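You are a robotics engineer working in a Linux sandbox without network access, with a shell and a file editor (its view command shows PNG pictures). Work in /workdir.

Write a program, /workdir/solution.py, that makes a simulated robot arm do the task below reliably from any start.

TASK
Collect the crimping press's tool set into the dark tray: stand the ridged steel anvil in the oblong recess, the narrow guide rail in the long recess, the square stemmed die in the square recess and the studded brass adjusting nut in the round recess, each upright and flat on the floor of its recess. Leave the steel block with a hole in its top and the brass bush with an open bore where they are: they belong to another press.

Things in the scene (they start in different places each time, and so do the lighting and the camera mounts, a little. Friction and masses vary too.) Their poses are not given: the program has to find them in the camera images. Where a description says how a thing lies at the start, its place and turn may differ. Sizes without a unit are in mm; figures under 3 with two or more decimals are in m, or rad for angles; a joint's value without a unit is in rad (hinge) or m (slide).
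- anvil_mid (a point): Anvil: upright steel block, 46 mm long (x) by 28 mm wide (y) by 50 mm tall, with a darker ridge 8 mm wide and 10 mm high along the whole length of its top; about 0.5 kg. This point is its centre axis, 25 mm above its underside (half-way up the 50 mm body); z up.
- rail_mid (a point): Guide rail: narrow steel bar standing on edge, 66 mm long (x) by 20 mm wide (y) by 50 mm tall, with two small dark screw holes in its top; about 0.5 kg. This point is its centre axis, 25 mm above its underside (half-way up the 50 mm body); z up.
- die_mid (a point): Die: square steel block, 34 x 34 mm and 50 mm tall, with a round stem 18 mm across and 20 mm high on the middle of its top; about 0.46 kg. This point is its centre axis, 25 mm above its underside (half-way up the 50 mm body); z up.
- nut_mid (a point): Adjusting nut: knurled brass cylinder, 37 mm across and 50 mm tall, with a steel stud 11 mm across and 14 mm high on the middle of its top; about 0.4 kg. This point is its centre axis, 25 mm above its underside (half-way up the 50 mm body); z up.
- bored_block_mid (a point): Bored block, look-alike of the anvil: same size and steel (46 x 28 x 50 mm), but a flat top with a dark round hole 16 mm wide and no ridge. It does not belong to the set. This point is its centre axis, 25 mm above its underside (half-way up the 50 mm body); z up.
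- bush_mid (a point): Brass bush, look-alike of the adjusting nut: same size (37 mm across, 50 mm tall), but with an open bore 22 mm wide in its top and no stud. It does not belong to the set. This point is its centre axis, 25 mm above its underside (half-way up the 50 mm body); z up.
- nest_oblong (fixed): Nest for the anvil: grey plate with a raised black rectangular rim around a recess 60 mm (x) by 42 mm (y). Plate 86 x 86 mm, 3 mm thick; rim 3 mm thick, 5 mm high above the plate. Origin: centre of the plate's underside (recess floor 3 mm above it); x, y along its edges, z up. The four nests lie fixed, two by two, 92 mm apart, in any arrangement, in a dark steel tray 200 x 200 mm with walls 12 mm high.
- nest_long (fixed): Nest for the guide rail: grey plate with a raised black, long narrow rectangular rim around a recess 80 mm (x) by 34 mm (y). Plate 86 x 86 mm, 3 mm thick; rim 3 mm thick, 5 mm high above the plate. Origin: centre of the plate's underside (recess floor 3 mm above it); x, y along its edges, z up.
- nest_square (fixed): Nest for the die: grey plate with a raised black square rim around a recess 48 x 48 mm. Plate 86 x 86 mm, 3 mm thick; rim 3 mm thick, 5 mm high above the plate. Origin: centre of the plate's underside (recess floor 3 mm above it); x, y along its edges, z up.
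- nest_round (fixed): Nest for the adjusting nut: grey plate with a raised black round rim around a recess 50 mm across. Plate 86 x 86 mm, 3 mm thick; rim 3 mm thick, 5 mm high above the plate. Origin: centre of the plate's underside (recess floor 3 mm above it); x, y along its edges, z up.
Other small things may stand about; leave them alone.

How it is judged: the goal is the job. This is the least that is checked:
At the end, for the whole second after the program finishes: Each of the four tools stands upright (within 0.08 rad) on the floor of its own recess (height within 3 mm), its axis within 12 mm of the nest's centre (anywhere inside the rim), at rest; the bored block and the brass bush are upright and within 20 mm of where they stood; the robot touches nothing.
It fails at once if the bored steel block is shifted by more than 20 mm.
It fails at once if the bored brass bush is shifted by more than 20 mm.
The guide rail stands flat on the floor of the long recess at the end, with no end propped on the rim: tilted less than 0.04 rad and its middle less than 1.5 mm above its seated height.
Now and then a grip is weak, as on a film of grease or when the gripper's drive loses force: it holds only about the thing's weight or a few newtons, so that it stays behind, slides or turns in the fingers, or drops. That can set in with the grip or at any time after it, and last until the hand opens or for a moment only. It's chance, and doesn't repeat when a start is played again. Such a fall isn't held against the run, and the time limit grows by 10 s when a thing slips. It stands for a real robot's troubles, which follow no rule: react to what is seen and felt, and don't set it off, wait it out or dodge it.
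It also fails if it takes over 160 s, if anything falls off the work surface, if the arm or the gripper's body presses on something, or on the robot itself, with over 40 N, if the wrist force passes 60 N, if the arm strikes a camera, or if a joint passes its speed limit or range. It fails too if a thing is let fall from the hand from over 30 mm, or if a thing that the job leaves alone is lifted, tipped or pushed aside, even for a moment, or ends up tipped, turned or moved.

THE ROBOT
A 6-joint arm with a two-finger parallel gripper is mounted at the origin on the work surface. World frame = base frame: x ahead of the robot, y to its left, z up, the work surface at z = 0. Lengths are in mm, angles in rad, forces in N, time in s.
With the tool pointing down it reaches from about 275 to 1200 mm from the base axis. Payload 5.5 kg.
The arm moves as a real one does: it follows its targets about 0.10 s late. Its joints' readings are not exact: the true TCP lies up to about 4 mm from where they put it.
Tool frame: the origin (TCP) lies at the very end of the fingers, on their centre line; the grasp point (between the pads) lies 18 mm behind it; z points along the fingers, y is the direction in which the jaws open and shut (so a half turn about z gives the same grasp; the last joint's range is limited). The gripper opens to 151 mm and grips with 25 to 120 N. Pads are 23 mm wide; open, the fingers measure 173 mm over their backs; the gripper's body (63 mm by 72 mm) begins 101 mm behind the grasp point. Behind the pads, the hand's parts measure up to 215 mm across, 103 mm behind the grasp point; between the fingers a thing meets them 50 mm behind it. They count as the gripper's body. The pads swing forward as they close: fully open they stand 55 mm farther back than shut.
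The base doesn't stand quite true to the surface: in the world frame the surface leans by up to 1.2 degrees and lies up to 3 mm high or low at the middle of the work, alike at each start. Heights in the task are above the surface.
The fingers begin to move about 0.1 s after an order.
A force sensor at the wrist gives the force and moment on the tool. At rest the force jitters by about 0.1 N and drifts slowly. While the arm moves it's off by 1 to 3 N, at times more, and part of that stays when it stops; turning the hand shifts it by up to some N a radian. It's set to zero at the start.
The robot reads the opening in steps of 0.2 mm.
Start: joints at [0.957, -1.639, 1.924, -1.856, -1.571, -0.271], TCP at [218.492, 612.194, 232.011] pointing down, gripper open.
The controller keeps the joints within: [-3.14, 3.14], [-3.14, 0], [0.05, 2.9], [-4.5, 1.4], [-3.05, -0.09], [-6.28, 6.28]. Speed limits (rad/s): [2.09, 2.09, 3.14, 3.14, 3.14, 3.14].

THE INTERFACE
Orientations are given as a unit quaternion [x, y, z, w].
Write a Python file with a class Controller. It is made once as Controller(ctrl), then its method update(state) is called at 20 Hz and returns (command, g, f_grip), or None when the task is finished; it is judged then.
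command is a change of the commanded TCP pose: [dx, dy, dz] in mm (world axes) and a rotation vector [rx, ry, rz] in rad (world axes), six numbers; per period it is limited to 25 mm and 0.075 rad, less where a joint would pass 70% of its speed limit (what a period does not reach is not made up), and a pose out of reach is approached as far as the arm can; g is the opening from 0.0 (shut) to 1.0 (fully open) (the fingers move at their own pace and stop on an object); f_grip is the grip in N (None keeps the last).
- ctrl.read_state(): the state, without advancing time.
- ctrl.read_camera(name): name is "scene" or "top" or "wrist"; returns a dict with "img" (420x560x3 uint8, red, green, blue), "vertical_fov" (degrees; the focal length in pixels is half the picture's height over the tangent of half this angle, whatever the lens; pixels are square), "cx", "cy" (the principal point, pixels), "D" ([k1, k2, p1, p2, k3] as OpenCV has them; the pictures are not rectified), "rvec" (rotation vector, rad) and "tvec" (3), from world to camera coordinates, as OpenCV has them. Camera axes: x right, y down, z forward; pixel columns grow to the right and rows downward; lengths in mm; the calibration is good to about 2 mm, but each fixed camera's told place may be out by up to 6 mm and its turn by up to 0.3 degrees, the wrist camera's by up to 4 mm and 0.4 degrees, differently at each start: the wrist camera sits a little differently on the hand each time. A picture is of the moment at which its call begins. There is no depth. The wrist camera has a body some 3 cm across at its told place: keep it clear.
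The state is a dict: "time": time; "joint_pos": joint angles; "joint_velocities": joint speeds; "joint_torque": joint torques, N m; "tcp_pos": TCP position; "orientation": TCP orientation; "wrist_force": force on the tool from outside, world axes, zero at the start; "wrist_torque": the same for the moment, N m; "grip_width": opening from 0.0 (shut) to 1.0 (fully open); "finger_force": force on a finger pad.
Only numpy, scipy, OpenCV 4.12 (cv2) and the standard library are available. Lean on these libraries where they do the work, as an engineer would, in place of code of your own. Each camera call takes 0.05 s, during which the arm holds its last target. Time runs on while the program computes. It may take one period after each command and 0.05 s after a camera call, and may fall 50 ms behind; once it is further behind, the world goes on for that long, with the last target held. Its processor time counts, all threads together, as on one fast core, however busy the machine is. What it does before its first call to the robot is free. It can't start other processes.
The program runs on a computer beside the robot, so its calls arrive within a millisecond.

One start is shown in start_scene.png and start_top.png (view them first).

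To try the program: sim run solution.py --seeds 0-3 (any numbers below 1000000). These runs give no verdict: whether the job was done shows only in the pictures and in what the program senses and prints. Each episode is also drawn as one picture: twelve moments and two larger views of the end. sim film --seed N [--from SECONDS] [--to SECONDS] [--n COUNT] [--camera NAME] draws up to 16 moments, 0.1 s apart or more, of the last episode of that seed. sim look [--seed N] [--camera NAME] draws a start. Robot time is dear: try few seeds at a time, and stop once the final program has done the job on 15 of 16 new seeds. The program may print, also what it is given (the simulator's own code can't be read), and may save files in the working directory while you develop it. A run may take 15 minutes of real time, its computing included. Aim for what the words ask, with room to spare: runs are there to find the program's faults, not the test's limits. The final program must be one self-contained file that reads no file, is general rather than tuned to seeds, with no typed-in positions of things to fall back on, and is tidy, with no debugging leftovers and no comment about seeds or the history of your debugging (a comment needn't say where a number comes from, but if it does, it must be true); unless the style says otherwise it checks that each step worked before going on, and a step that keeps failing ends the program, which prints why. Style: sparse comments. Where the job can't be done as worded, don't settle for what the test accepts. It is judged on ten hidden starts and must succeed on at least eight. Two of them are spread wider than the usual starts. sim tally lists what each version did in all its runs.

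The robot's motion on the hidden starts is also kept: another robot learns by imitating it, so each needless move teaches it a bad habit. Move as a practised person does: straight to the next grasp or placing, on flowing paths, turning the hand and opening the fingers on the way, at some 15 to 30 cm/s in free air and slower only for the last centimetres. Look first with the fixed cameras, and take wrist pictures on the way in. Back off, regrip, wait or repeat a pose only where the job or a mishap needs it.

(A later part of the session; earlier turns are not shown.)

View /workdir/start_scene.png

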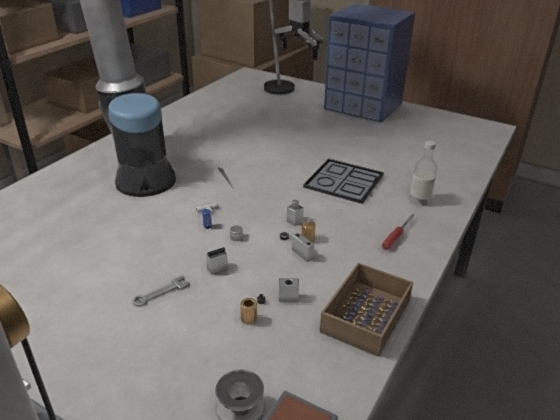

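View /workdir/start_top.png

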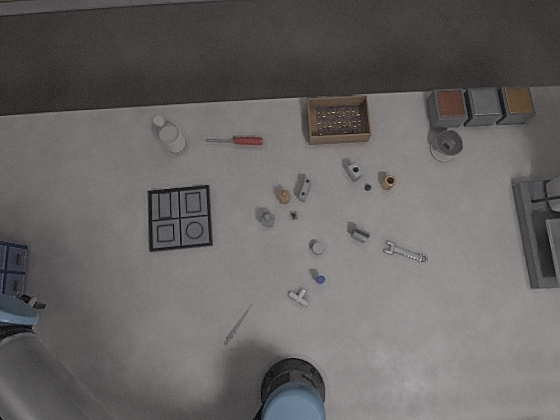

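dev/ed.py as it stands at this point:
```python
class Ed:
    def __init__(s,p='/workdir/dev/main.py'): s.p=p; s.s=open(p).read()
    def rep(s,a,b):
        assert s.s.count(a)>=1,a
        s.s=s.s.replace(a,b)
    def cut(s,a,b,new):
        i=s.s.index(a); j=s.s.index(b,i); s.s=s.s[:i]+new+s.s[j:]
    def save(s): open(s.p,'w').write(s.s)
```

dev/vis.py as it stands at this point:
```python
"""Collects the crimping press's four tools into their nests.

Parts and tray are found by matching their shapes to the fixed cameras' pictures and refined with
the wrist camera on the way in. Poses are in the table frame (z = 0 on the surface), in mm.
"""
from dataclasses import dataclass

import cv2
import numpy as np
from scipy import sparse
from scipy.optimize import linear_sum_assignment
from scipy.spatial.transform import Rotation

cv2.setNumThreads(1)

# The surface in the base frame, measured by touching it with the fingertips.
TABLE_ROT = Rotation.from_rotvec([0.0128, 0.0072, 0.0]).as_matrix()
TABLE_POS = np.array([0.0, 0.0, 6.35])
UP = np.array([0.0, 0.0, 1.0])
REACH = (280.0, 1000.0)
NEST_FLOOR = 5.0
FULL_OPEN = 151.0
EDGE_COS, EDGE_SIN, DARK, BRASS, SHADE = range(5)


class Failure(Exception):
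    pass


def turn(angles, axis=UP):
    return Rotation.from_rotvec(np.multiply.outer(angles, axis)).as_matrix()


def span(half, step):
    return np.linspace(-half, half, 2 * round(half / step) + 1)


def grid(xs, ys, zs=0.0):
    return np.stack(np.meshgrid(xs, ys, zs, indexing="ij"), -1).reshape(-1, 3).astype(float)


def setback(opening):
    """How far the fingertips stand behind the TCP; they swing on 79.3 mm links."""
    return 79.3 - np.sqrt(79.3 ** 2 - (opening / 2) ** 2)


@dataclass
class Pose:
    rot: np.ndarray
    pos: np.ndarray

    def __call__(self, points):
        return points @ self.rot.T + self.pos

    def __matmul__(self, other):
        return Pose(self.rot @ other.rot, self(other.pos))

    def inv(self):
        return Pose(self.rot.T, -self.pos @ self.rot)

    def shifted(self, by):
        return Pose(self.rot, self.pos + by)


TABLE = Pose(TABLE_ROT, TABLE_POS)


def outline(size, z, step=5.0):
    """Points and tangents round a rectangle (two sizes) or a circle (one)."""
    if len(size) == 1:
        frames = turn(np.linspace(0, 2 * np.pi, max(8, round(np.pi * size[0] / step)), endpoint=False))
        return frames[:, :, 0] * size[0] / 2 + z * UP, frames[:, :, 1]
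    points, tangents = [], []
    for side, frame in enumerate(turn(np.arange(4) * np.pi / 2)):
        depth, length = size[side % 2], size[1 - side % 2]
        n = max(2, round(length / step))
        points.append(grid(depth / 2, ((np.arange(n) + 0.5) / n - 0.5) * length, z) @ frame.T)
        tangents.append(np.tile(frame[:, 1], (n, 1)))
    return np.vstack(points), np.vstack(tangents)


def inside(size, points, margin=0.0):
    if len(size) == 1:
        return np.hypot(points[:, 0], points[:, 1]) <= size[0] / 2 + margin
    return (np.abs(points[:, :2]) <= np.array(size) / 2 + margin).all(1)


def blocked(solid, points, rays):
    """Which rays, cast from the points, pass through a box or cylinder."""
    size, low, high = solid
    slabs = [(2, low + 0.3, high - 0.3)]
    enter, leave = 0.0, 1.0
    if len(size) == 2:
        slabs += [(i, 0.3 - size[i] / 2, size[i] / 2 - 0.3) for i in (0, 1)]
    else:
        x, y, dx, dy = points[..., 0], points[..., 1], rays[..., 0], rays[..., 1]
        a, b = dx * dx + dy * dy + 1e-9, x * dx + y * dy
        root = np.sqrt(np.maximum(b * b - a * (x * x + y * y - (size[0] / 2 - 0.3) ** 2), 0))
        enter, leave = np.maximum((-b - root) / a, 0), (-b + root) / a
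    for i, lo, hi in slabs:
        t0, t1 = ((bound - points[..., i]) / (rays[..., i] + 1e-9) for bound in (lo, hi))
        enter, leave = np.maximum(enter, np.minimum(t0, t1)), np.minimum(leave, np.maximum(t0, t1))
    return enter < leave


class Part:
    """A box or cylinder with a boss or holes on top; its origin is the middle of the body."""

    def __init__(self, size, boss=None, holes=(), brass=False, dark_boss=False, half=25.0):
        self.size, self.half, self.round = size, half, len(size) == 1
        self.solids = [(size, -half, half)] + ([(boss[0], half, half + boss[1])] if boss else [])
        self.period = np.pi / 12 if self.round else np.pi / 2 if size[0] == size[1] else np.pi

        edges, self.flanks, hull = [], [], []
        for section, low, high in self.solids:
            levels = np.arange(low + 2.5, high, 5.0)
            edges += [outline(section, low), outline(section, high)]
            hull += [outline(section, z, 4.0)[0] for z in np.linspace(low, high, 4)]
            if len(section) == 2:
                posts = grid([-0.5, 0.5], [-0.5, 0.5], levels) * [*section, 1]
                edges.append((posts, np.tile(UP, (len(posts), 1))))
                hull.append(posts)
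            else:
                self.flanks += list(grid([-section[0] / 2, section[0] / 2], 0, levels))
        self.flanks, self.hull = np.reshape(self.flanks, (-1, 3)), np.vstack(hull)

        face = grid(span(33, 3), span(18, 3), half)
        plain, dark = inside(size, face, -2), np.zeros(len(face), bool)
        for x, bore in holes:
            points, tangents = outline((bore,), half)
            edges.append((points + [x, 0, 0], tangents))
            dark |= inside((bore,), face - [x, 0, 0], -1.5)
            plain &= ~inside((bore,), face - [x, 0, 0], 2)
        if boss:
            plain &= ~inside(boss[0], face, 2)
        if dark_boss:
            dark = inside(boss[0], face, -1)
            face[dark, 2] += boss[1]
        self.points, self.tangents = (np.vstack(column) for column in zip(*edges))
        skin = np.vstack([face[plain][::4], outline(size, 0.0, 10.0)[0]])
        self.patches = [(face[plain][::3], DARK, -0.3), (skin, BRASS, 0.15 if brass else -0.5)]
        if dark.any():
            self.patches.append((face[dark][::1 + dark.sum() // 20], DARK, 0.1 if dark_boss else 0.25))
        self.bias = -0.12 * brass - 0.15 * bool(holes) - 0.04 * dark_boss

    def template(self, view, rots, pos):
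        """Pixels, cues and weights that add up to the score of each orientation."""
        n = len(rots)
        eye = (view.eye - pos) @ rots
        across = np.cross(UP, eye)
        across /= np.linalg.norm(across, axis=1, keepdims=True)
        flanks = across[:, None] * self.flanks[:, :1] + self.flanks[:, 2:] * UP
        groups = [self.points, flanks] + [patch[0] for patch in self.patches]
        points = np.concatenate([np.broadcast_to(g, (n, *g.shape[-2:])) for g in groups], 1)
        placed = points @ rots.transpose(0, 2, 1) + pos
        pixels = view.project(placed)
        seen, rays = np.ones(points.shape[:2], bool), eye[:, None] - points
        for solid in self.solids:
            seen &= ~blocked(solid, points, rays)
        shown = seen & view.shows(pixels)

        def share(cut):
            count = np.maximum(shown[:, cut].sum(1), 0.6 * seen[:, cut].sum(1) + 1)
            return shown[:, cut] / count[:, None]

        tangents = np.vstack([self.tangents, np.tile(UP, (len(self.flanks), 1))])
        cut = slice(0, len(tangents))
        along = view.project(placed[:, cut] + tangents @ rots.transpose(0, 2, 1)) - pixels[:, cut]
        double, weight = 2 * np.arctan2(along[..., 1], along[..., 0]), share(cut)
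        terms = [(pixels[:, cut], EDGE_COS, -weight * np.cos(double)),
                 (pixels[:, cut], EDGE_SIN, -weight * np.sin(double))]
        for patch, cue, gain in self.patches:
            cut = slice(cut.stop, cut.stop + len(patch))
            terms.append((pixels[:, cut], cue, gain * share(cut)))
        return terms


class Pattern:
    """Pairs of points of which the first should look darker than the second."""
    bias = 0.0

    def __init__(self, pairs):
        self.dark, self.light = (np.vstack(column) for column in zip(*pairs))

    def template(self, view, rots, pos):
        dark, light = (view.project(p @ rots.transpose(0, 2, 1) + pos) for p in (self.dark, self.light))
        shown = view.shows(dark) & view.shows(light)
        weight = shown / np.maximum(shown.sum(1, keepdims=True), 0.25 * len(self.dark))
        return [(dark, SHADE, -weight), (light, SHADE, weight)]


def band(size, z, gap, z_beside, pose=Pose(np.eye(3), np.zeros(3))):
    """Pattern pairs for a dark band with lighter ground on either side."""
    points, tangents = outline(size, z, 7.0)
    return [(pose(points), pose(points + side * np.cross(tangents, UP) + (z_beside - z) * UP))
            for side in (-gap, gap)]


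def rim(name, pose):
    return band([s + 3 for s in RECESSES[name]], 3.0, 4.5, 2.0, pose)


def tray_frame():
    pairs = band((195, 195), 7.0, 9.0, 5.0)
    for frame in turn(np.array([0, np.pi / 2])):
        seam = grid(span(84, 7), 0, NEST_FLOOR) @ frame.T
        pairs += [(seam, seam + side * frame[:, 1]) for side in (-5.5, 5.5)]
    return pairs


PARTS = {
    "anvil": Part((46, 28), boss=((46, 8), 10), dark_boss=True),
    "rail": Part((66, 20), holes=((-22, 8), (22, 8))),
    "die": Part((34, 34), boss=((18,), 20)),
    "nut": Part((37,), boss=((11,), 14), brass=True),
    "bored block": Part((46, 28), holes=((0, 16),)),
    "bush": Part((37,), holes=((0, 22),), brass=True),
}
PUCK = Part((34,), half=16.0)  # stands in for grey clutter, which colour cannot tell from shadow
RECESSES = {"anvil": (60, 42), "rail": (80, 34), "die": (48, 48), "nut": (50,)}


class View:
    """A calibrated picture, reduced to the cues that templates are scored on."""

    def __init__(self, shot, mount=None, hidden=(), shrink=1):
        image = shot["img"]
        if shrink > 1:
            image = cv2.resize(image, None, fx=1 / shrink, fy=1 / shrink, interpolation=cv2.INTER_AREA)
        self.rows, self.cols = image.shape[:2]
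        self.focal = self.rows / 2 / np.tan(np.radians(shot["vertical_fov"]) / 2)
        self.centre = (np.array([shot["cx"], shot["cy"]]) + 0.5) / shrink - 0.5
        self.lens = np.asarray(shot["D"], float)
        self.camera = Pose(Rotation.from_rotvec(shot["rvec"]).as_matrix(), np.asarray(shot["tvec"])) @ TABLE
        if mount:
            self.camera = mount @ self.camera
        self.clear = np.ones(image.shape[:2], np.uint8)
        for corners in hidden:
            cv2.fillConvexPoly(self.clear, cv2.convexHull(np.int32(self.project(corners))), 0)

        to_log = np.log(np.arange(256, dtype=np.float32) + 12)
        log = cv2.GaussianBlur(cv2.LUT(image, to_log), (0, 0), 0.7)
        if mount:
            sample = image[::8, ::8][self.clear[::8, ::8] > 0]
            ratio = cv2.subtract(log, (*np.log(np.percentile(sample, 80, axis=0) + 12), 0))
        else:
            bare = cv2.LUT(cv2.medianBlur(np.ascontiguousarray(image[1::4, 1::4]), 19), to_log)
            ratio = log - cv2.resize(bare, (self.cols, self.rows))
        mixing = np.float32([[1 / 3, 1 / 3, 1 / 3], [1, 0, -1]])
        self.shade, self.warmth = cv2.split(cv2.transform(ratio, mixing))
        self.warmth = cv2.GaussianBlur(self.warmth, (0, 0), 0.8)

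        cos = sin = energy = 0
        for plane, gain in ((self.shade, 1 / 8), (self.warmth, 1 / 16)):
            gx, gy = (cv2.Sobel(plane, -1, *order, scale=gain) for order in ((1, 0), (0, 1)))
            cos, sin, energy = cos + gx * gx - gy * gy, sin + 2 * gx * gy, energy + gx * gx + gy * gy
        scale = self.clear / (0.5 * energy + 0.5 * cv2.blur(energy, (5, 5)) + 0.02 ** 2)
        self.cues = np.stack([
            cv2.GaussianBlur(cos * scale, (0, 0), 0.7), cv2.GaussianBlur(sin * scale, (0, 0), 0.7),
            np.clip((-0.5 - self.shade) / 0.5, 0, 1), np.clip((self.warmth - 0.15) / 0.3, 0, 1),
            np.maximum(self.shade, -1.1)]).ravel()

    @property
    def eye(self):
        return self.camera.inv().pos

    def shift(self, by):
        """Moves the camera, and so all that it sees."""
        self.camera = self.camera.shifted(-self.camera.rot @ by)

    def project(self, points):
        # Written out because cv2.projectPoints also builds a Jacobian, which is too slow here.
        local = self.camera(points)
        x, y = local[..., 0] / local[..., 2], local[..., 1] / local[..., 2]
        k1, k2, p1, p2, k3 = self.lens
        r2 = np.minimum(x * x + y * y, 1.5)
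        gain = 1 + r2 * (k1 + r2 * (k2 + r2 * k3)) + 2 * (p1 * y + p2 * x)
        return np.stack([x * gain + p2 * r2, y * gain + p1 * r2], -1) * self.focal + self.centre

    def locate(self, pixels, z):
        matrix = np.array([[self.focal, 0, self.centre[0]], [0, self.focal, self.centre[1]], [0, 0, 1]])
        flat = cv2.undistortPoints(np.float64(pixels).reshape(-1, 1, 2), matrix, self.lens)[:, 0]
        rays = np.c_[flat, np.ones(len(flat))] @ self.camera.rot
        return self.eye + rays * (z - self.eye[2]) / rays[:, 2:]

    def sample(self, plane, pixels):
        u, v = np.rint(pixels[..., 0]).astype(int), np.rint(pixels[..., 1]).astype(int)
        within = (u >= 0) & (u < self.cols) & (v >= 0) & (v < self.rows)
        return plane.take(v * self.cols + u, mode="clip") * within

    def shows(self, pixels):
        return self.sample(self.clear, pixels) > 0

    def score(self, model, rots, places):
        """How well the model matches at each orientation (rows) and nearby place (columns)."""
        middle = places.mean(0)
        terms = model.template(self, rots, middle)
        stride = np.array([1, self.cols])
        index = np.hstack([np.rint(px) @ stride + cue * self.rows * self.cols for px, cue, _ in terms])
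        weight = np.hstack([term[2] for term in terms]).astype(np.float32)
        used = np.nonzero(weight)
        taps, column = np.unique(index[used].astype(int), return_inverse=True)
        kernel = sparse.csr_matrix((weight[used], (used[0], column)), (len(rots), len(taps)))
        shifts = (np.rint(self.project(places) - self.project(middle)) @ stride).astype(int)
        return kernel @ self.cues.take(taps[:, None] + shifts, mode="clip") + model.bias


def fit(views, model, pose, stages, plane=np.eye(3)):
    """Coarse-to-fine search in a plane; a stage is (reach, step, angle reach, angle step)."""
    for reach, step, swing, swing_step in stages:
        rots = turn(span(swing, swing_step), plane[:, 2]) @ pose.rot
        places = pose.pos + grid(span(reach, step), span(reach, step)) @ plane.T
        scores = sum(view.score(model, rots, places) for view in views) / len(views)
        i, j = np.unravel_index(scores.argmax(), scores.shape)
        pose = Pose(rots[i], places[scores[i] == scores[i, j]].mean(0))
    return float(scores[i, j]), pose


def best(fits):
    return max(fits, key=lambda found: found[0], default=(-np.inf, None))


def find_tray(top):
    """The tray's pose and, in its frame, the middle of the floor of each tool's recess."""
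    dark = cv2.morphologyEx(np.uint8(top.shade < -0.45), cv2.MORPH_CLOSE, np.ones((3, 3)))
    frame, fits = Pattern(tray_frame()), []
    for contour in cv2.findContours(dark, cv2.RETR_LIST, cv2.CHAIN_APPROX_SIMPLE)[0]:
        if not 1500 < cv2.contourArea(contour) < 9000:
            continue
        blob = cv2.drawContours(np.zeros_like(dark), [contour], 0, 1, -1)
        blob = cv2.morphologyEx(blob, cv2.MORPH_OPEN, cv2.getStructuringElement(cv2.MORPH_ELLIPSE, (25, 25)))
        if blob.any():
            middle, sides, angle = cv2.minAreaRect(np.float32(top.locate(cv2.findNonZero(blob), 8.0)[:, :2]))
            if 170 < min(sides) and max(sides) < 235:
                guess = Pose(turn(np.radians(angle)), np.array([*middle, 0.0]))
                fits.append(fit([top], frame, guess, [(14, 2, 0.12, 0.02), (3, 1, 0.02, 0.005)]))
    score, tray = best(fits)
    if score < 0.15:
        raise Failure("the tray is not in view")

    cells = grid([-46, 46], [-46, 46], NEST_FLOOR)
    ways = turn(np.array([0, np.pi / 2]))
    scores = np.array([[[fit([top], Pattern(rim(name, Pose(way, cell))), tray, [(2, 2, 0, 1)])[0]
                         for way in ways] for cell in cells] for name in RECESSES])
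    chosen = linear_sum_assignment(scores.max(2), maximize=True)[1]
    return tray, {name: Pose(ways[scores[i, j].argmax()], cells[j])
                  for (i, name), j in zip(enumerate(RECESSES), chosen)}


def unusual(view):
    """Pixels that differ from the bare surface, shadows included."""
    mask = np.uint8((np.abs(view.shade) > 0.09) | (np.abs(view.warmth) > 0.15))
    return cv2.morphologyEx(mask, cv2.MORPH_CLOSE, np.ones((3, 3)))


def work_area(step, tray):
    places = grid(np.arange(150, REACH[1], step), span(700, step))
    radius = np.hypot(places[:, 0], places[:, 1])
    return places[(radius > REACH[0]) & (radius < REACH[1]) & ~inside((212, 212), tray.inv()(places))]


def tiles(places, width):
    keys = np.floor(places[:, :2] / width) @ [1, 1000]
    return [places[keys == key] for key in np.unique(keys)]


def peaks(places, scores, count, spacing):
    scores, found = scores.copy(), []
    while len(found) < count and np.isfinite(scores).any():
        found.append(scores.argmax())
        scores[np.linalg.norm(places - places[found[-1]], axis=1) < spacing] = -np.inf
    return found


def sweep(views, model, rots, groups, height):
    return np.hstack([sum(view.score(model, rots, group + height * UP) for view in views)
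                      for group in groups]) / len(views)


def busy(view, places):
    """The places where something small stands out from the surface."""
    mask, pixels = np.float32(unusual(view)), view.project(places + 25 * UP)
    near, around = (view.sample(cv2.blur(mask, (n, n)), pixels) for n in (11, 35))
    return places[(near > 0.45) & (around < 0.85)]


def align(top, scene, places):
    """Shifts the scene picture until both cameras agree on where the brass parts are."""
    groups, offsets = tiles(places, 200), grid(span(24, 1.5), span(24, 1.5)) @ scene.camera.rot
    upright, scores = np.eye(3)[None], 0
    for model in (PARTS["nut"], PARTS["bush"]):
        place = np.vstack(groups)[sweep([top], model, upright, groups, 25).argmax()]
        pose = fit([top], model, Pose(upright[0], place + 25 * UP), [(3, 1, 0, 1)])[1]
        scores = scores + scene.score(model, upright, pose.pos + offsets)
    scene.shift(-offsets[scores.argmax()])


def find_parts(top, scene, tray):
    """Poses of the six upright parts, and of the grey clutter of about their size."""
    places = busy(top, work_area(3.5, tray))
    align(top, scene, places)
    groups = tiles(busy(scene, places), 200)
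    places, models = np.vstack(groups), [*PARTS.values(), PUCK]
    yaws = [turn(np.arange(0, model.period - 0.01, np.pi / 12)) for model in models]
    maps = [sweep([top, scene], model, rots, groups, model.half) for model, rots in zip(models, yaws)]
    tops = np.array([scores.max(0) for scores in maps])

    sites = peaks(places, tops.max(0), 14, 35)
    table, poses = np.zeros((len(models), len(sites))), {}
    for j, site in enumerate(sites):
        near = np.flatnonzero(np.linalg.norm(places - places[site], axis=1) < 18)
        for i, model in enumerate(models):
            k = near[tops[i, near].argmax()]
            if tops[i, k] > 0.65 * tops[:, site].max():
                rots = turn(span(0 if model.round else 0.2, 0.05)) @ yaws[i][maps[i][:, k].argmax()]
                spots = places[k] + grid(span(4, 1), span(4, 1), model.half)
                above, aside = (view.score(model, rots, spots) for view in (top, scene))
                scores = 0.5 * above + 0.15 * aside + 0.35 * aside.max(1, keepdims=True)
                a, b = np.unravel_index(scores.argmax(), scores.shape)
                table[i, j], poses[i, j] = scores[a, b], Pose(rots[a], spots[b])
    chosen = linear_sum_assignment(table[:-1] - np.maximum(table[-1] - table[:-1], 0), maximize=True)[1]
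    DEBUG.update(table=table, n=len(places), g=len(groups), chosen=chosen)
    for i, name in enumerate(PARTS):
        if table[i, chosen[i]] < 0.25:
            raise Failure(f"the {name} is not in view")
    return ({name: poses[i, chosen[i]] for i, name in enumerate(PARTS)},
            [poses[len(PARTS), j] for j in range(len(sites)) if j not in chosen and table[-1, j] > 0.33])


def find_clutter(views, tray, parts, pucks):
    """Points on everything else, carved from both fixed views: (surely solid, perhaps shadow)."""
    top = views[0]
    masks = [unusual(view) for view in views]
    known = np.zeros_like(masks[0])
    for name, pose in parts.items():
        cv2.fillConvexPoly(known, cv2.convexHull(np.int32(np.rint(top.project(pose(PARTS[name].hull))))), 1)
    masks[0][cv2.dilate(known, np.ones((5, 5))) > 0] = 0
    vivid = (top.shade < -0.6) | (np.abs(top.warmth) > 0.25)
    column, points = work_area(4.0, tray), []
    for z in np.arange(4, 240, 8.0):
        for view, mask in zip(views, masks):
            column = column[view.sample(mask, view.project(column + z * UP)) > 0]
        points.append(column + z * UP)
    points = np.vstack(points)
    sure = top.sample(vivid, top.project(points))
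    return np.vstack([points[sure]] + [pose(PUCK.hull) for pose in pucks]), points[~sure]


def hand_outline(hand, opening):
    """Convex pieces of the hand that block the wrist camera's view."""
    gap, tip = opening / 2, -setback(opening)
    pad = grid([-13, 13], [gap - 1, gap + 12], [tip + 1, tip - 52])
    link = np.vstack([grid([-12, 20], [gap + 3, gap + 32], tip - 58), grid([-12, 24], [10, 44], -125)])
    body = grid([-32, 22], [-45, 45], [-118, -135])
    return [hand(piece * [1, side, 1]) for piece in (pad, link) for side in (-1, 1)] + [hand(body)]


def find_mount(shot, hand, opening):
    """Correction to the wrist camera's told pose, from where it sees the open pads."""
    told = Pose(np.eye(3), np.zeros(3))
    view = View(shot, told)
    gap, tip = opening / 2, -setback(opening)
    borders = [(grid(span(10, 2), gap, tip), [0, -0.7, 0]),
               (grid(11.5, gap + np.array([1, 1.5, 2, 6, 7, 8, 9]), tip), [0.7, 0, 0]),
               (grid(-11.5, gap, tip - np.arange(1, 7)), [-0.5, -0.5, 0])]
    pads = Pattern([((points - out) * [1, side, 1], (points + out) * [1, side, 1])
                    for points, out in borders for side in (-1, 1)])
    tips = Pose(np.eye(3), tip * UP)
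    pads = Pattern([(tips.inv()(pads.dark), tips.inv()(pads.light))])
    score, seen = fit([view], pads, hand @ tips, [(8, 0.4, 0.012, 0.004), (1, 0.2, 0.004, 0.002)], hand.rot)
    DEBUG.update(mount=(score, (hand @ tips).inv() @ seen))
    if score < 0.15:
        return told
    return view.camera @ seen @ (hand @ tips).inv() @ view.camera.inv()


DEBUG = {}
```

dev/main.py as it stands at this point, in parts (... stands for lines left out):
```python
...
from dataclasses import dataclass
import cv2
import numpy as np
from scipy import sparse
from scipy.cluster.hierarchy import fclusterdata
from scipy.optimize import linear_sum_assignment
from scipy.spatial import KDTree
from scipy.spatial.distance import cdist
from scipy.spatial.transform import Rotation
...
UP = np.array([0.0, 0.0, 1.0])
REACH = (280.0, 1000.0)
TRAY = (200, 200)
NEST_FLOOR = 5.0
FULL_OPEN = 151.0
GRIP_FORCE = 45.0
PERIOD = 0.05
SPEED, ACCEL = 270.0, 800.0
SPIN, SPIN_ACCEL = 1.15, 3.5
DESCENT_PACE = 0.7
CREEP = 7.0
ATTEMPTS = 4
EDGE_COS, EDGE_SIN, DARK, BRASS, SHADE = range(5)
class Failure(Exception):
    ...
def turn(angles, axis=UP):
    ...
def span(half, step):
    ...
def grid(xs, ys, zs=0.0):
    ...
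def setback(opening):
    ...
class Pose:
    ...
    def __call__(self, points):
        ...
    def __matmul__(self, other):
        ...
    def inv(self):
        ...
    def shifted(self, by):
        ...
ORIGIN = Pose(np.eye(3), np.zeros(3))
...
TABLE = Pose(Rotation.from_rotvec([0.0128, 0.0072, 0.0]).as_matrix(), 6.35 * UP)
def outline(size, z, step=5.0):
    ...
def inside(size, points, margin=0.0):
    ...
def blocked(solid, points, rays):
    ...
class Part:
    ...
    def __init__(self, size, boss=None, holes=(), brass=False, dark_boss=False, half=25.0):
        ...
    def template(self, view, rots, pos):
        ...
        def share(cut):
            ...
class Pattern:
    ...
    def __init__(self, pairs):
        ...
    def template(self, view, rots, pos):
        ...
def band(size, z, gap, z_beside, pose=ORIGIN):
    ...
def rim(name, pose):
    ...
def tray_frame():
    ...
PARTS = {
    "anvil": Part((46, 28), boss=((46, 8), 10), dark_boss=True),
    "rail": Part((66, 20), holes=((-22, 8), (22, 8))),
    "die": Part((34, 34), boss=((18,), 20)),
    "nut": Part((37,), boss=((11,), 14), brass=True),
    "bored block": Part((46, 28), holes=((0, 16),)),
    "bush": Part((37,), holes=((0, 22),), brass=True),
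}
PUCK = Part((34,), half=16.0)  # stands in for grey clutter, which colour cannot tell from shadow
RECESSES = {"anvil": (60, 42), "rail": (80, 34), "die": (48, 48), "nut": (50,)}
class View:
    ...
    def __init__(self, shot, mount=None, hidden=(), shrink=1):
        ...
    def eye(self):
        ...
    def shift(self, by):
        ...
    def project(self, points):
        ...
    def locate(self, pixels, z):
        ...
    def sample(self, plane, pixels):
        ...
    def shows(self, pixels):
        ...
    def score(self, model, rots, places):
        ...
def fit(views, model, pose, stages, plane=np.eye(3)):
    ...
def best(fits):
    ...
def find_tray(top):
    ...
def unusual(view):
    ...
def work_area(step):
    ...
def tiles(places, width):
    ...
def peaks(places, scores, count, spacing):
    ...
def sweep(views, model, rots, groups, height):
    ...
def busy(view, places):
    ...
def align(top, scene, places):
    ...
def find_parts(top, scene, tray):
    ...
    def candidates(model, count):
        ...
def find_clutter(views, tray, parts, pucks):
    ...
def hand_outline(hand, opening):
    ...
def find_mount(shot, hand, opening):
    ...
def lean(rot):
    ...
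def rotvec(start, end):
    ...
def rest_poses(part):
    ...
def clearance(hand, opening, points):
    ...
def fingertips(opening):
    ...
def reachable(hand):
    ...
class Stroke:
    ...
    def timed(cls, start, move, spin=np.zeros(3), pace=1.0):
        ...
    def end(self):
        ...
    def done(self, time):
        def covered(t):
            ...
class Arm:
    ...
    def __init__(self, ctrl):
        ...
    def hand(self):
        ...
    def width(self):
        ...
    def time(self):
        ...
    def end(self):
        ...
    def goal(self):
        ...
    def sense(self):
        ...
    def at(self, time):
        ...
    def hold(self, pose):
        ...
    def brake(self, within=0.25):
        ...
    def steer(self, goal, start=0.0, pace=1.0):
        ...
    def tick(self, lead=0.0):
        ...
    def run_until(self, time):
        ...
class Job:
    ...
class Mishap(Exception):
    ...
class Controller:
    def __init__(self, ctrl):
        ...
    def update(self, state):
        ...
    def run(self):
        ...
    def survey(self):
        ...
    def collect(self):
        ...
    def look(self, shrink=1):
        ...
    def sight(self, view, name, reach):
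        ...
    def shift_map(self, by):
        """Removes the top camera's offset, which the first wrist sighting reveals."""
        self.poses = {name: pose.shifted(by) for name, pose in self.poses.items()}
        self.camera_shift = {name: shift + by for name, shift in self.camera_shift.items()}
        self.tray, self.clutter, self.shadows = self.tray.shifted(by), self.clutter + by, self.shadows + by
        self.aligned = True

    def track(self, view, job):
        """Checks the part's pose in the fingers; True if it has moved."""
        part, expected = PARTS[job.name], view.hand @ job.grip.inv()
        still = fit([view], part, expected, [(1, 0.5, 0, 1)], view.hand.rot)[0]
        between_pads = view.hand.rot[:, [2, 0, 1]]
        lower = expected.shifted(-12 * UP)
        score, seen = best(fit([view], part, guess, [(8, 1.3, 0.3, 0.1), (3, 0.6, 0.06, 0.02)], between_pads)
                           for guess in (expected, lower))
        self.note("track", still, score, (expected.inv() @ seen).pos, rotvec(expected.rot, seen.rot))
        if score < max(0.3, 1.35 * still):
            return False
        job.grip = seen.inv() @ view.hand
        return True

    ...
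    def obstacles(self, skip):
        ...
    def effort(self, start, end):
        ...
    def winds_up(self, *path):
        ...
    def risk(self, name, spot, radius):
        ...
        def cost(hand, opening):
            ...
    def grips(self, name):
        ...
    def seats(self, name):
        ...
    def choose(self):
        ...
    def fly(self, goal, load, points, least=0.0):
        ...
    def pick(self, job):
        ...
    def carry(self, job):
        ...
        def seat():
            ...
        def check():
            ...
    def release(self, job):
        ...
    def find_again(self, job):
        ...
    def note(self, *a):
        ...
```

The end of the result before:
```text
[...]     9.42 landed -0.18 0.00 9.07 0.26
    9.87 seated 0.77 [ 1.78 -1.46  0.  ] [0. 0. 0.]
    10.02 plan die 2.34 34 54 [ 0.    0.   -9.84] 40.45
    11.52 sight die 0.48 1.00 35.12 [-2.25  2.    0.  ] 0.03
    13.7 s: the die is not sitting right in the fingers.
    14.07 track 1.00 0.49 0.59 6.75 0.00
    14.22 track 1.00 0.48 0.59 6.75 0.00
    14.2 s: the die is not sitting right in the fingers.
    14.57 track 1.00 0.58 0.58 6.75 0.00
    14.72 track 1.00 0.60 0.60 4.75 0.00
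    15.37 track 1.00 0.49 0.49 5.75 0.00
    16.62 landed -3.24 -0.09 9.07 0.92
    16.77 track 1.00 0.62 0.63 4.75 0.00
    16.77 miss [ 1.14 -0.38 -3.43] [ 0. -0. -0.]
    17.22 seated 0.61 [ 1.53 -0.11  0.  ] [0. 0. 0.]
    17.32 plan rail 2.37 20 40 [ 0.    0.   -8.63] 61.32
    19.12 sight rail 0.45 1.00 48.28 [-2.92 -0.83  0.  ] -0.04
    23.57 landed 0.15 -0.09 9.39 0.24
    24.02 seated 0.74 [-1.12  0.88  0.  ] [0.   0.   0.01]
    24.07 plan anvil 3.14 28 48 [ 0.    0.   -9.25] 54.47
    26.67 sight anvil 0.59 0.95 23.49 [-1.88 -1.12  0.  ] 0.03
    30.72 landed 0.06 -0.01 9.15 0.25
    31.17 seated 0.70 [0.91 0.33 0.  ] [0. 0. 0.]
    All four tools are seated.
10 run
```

```bash
cd /workdir/dev; python3 -c "
from main import *
import pickle
I=[]
for k in (23,28,25):
  d=pickle.load(open(f'/workdir/data/r{k}.pkl','rb'))
  top,sc=View(d['fr'][0][1]),View(d['fr'][1][1]);tray,n=find_tray(top);p,_,pk=find_parts(top,sc,tray);a,b=find_clutter(top,sc,tray,p,pk)
  im=cv2.resize(d['fr'][0][1]['img'][:,:,::-1],None,fx=3,fy=3,interpolation=2);raw=im.copy()
  for q in top.project(a[a[:,2]>10]): cv2.circle(im,np.int32(q*3+1).tolist(),1,(0,255,0),-1)
  I.append(np.vstack([raw[330:830,700:1340],im[330:830,700:1340]]))
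H=lambda st:TABLE.inv()@Pose(Rotation.from_quat(st['orientation']).as_matrix(),st['tcp_pos'])
T=np.array([l[0]['time'] for l in d['log']]);P=np.array([H(l[0]).pos for l in d['log']]);V=np.linalg.norm(np.diff(P,axis=0),axis=1)/np.diff(T)
g=np.full((420,1920,3),255,np.uint8)
for y in (100,200,300):cv2.line(g,(0,410-y),(1920,410-y),(200,200,200))
cv2.polylines(g,[np.int32(np.c_[T[1:]*72,410-V])],False,(0,0,255));cv2.polylines(g,[np.int32(np.c_[T*72,410-P[:,2]])],False,(255,0,0))
cv2.imwrite('/workdir/pics/w.png',np.vstack([np.hstack(I),g]))"; cp $(ls ../pics/film_*_28.png) ../pics/z.png
```

View /workdir/pics/w.png

View /workdir/pics/z.png

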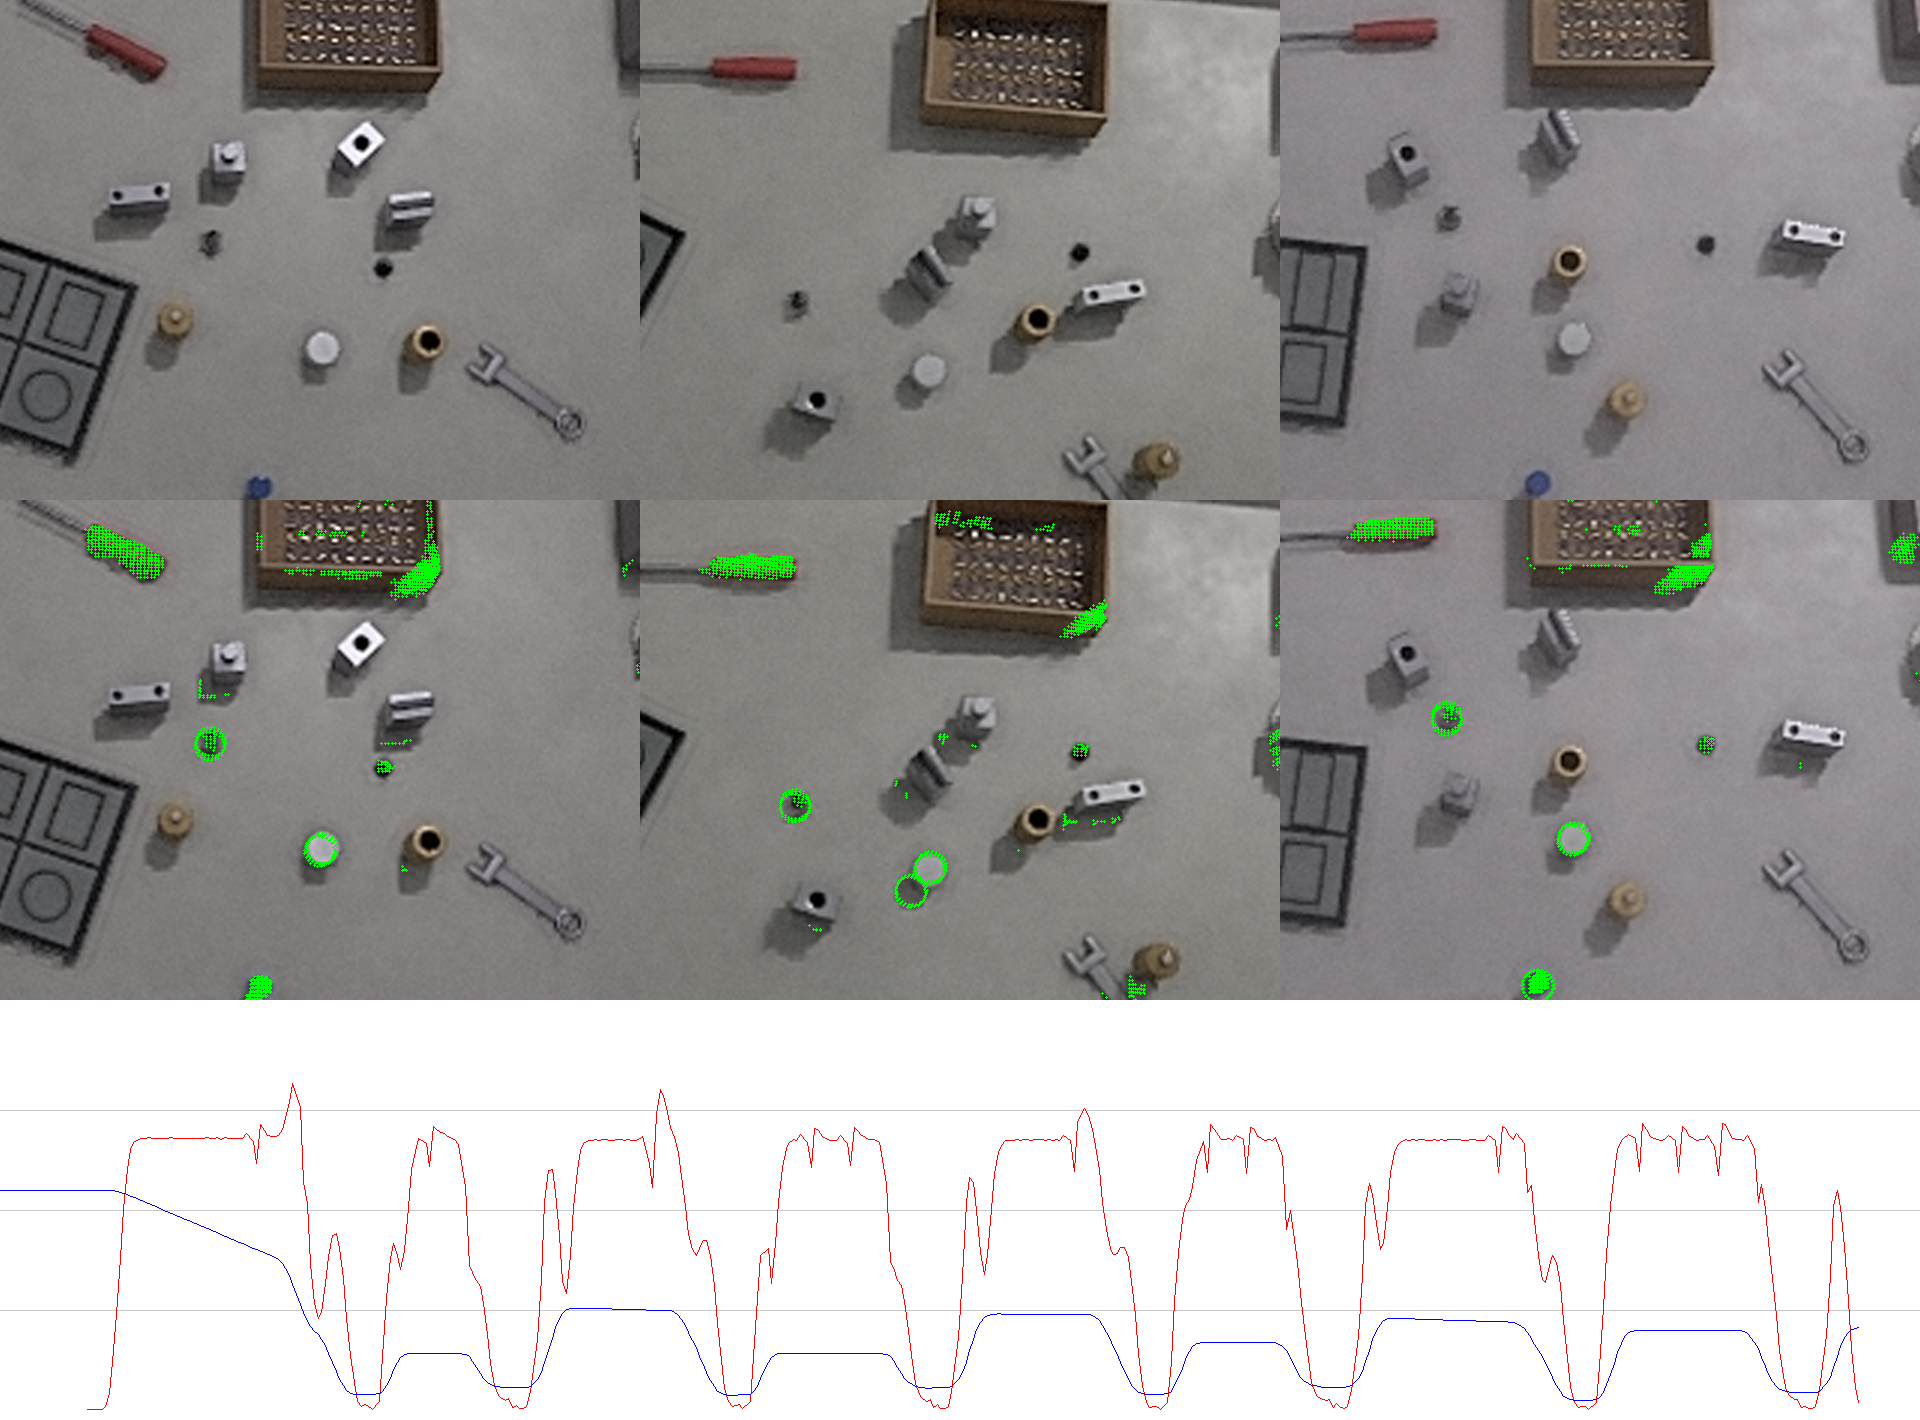

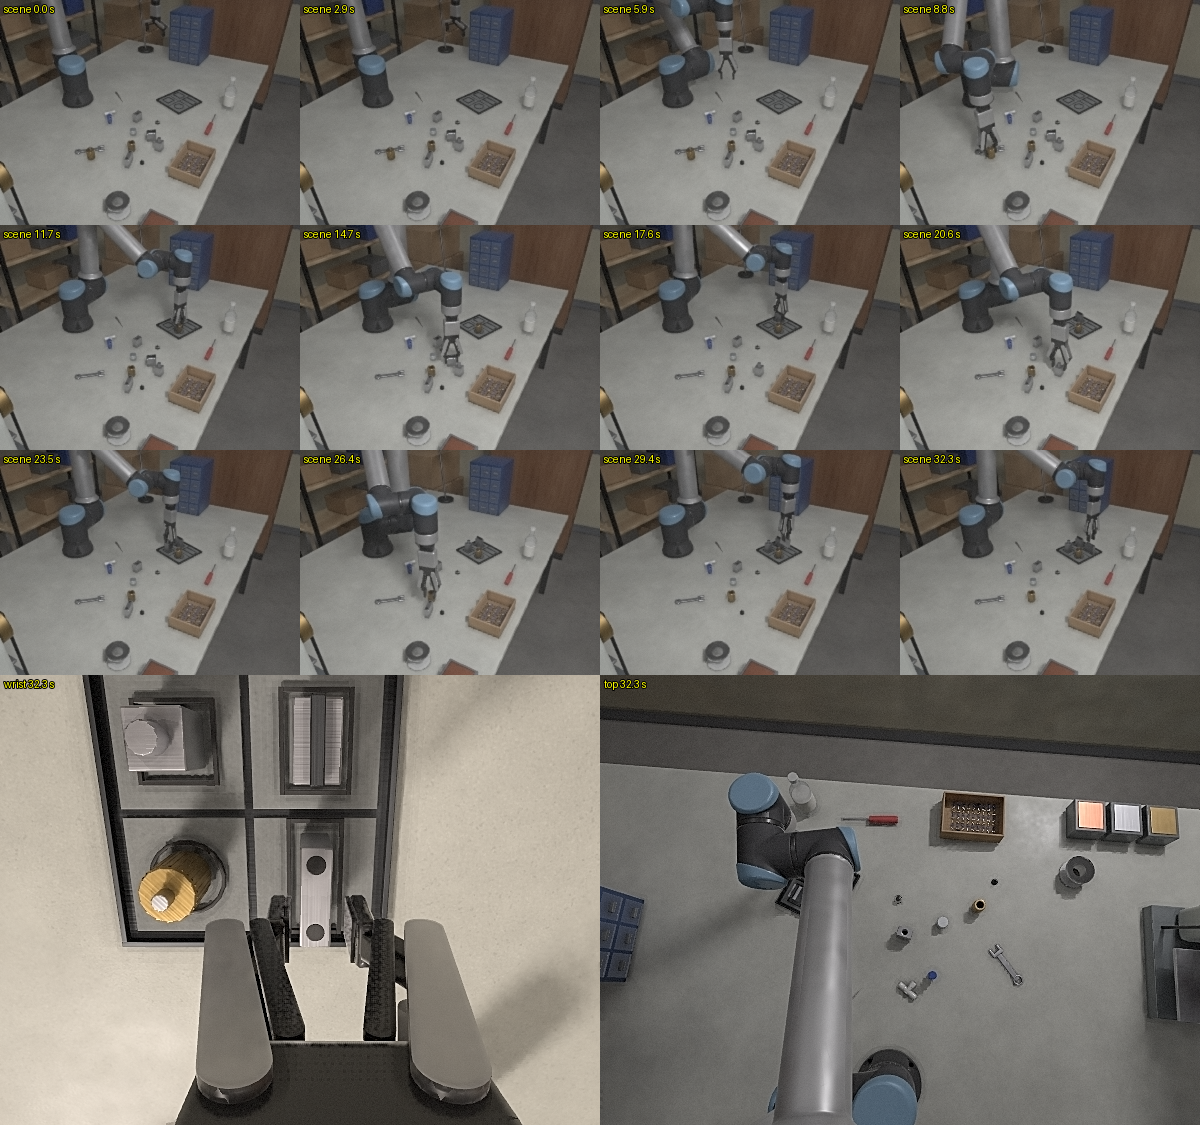

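```bash
cd /workdir; PYTHONPATH=dev python3 - <<'E'
from ed import Ed
e=Ed()
e.rep("            ratio = log - cv2.resize(np.maximum(bare, surface - 0.35), (self.cols, self.rows))","""            level = np.maximum((bare - surface).mean(2, keepdims=True), -0.35)
            bare = np.clip(bare, surface + level - 0.04, surface + level + 0.04)
            ratio = log - cv2.resize(bare, (self.cols, self.rows))""")
e.cut("    solid = carve(lambda","    return np.vstack([solid]","")
e.rep("np.vstack([solid] +","np.vstack([carve(vivid, 90)] +")
e.rep("def work_area(",'''def vivid(view):
    """Pixels too dark or too colourful to be shadow."""
    mask = np.uint8((view.shade < -0.8) | (np.abs(view.warmth) > 0.22))
    return cv2.morphologyEx(mask, cv2.MORPH_CLOSE, np.ones((5, 5)))


def work_area(''')
e.rep("        if scores[i, j] < max(0.4, still + 0.1) or np.abs(seen(part.hull) - last(part.hull)).max() < 2:","        distinct = scores[i, j] > still + 0.12 and np.abs(seen(part.hull) - last(part.hull)).max() > 2\n        if scores[i, j] < 0.4 or not (felt or distinct):")
e.rep("def track(self, view, job):","def track(self, view, job, felt=False):"); e.rep("if still > 0.8 * job.match:","if still > 0.8 * job.match and not felt:")
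e.rep("arm.force, job.slipped, job.match = FIRM_GRIP, True, 1.0","arm.force, job.slipped, job.match = FIRM_GRIP, True, 0.6")
e.rep("self.look(holding=True)), job)","self.look(holding=True)), job, felt=True)")
e.save()
E
cd dev; OPENBLAS_NUM_THREADS=1 python3 -c "
from main import *
import pickle
I=[]
for k in (23,28,25,12,14,15,16,18,19,5,24,22):
  d=pickle.load(open(f'/workdir/data/r{k}.pkl','rb'))
  top,sc=View(d['fr'][0][1]),View(d['fr'][1][1]);tray,n=find_tray(top);p,_,pk=find_parts(top,sc,tray);a,b=find_clutter(top,sc,tray,p,pk)
  T=DEBUG['table'];c=DEBUG['chosen'];T=T[:-1]-np.maximum(T[-1]-T[:-1],0);v=T[range(6),c].copy();T[:,c]=0;print(k,DEBUG['n'],v.round(2),T.max(1).round(2))
  im=cv2.resize(d['fr'][0][1]['img'][:,:,::-1],None,fx=2,fy=2,interpolation=2)
  for q in top.project(b[b[:,2]>100]*[1,1,0]): cv2.circle(im,np.int32(q*2+1).tolist(),1,(0,0,255),-1)
  for q in top.project(a[a[:,2]>10]): cv2.circle(im,np.int32(q*2+1).tolist(),1,(0,255,0),-1)
  I.append(im[180:640,280:920])
cv2.imwrite('/workdir/pics/w.png',np.vstack([np.hstack(I[i:i+3]) for i in range(0,12,3)]))"
```

View /workdir/pics/w.png

```text
23 9523 [0.54 0.6  0.42 0.36 0.81 0.71] [0.29 0.41 0.   0.   0.41 0.  ]
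28 10370 [0.55 0.64 0.36 0.5  0.63 0.68] [0.   0.36 0.   0.08 0.42 0.  ]
25 9752 [0.61 0.77 0.4  0.39 0.82 0.73] [0.   0.42 0.   0.11 0.   0.  ]
12 9118 [0.61 0.65 0.41 0.56 0.69 0.81] [0.   0.37 0.19 0.15 0.41 0.  ]
14 9323 [0.52 0.69 0.39 0.46 0.79 0.71] [0.29 0.43 0.   0.08 0.4  0.  ]
15 8960 [0.64 0.66 0.46 0.57 0.83 0.8 ] [0.   0.39 0.   0.11 0.   0.27]
16 9240 [0.59 0.7  0.44 0.56 0.83 0.74] [0.32 0.36 0.   0.18 0.45 0.34]
18 8169 [0.65 0.69 0.55 0.63 0.74 0.78] [0.3  0.31 0.09 0.2  0.   0.22]
19 8477 [0.63 0.68 0.43 0.48 0.81 0.81] [0.33 0.37 0.06 0.15 0.46 0.26]
5 8806 [0.69 0.71 0.62 0.54 0.81 0.84] [0.32 0.23 0.32 0.19 0.44 0.35]
24 9003 [0.61 0.71 0.45 0.52 0.73 0.79] [0.24 0.39 0.14 0.22 0.41 0.32]
22 9259 [0.58 0.64 0.5  0.5  0.73 0.81] [0.3  0.38 0.   0.   0.   0.  ]
```

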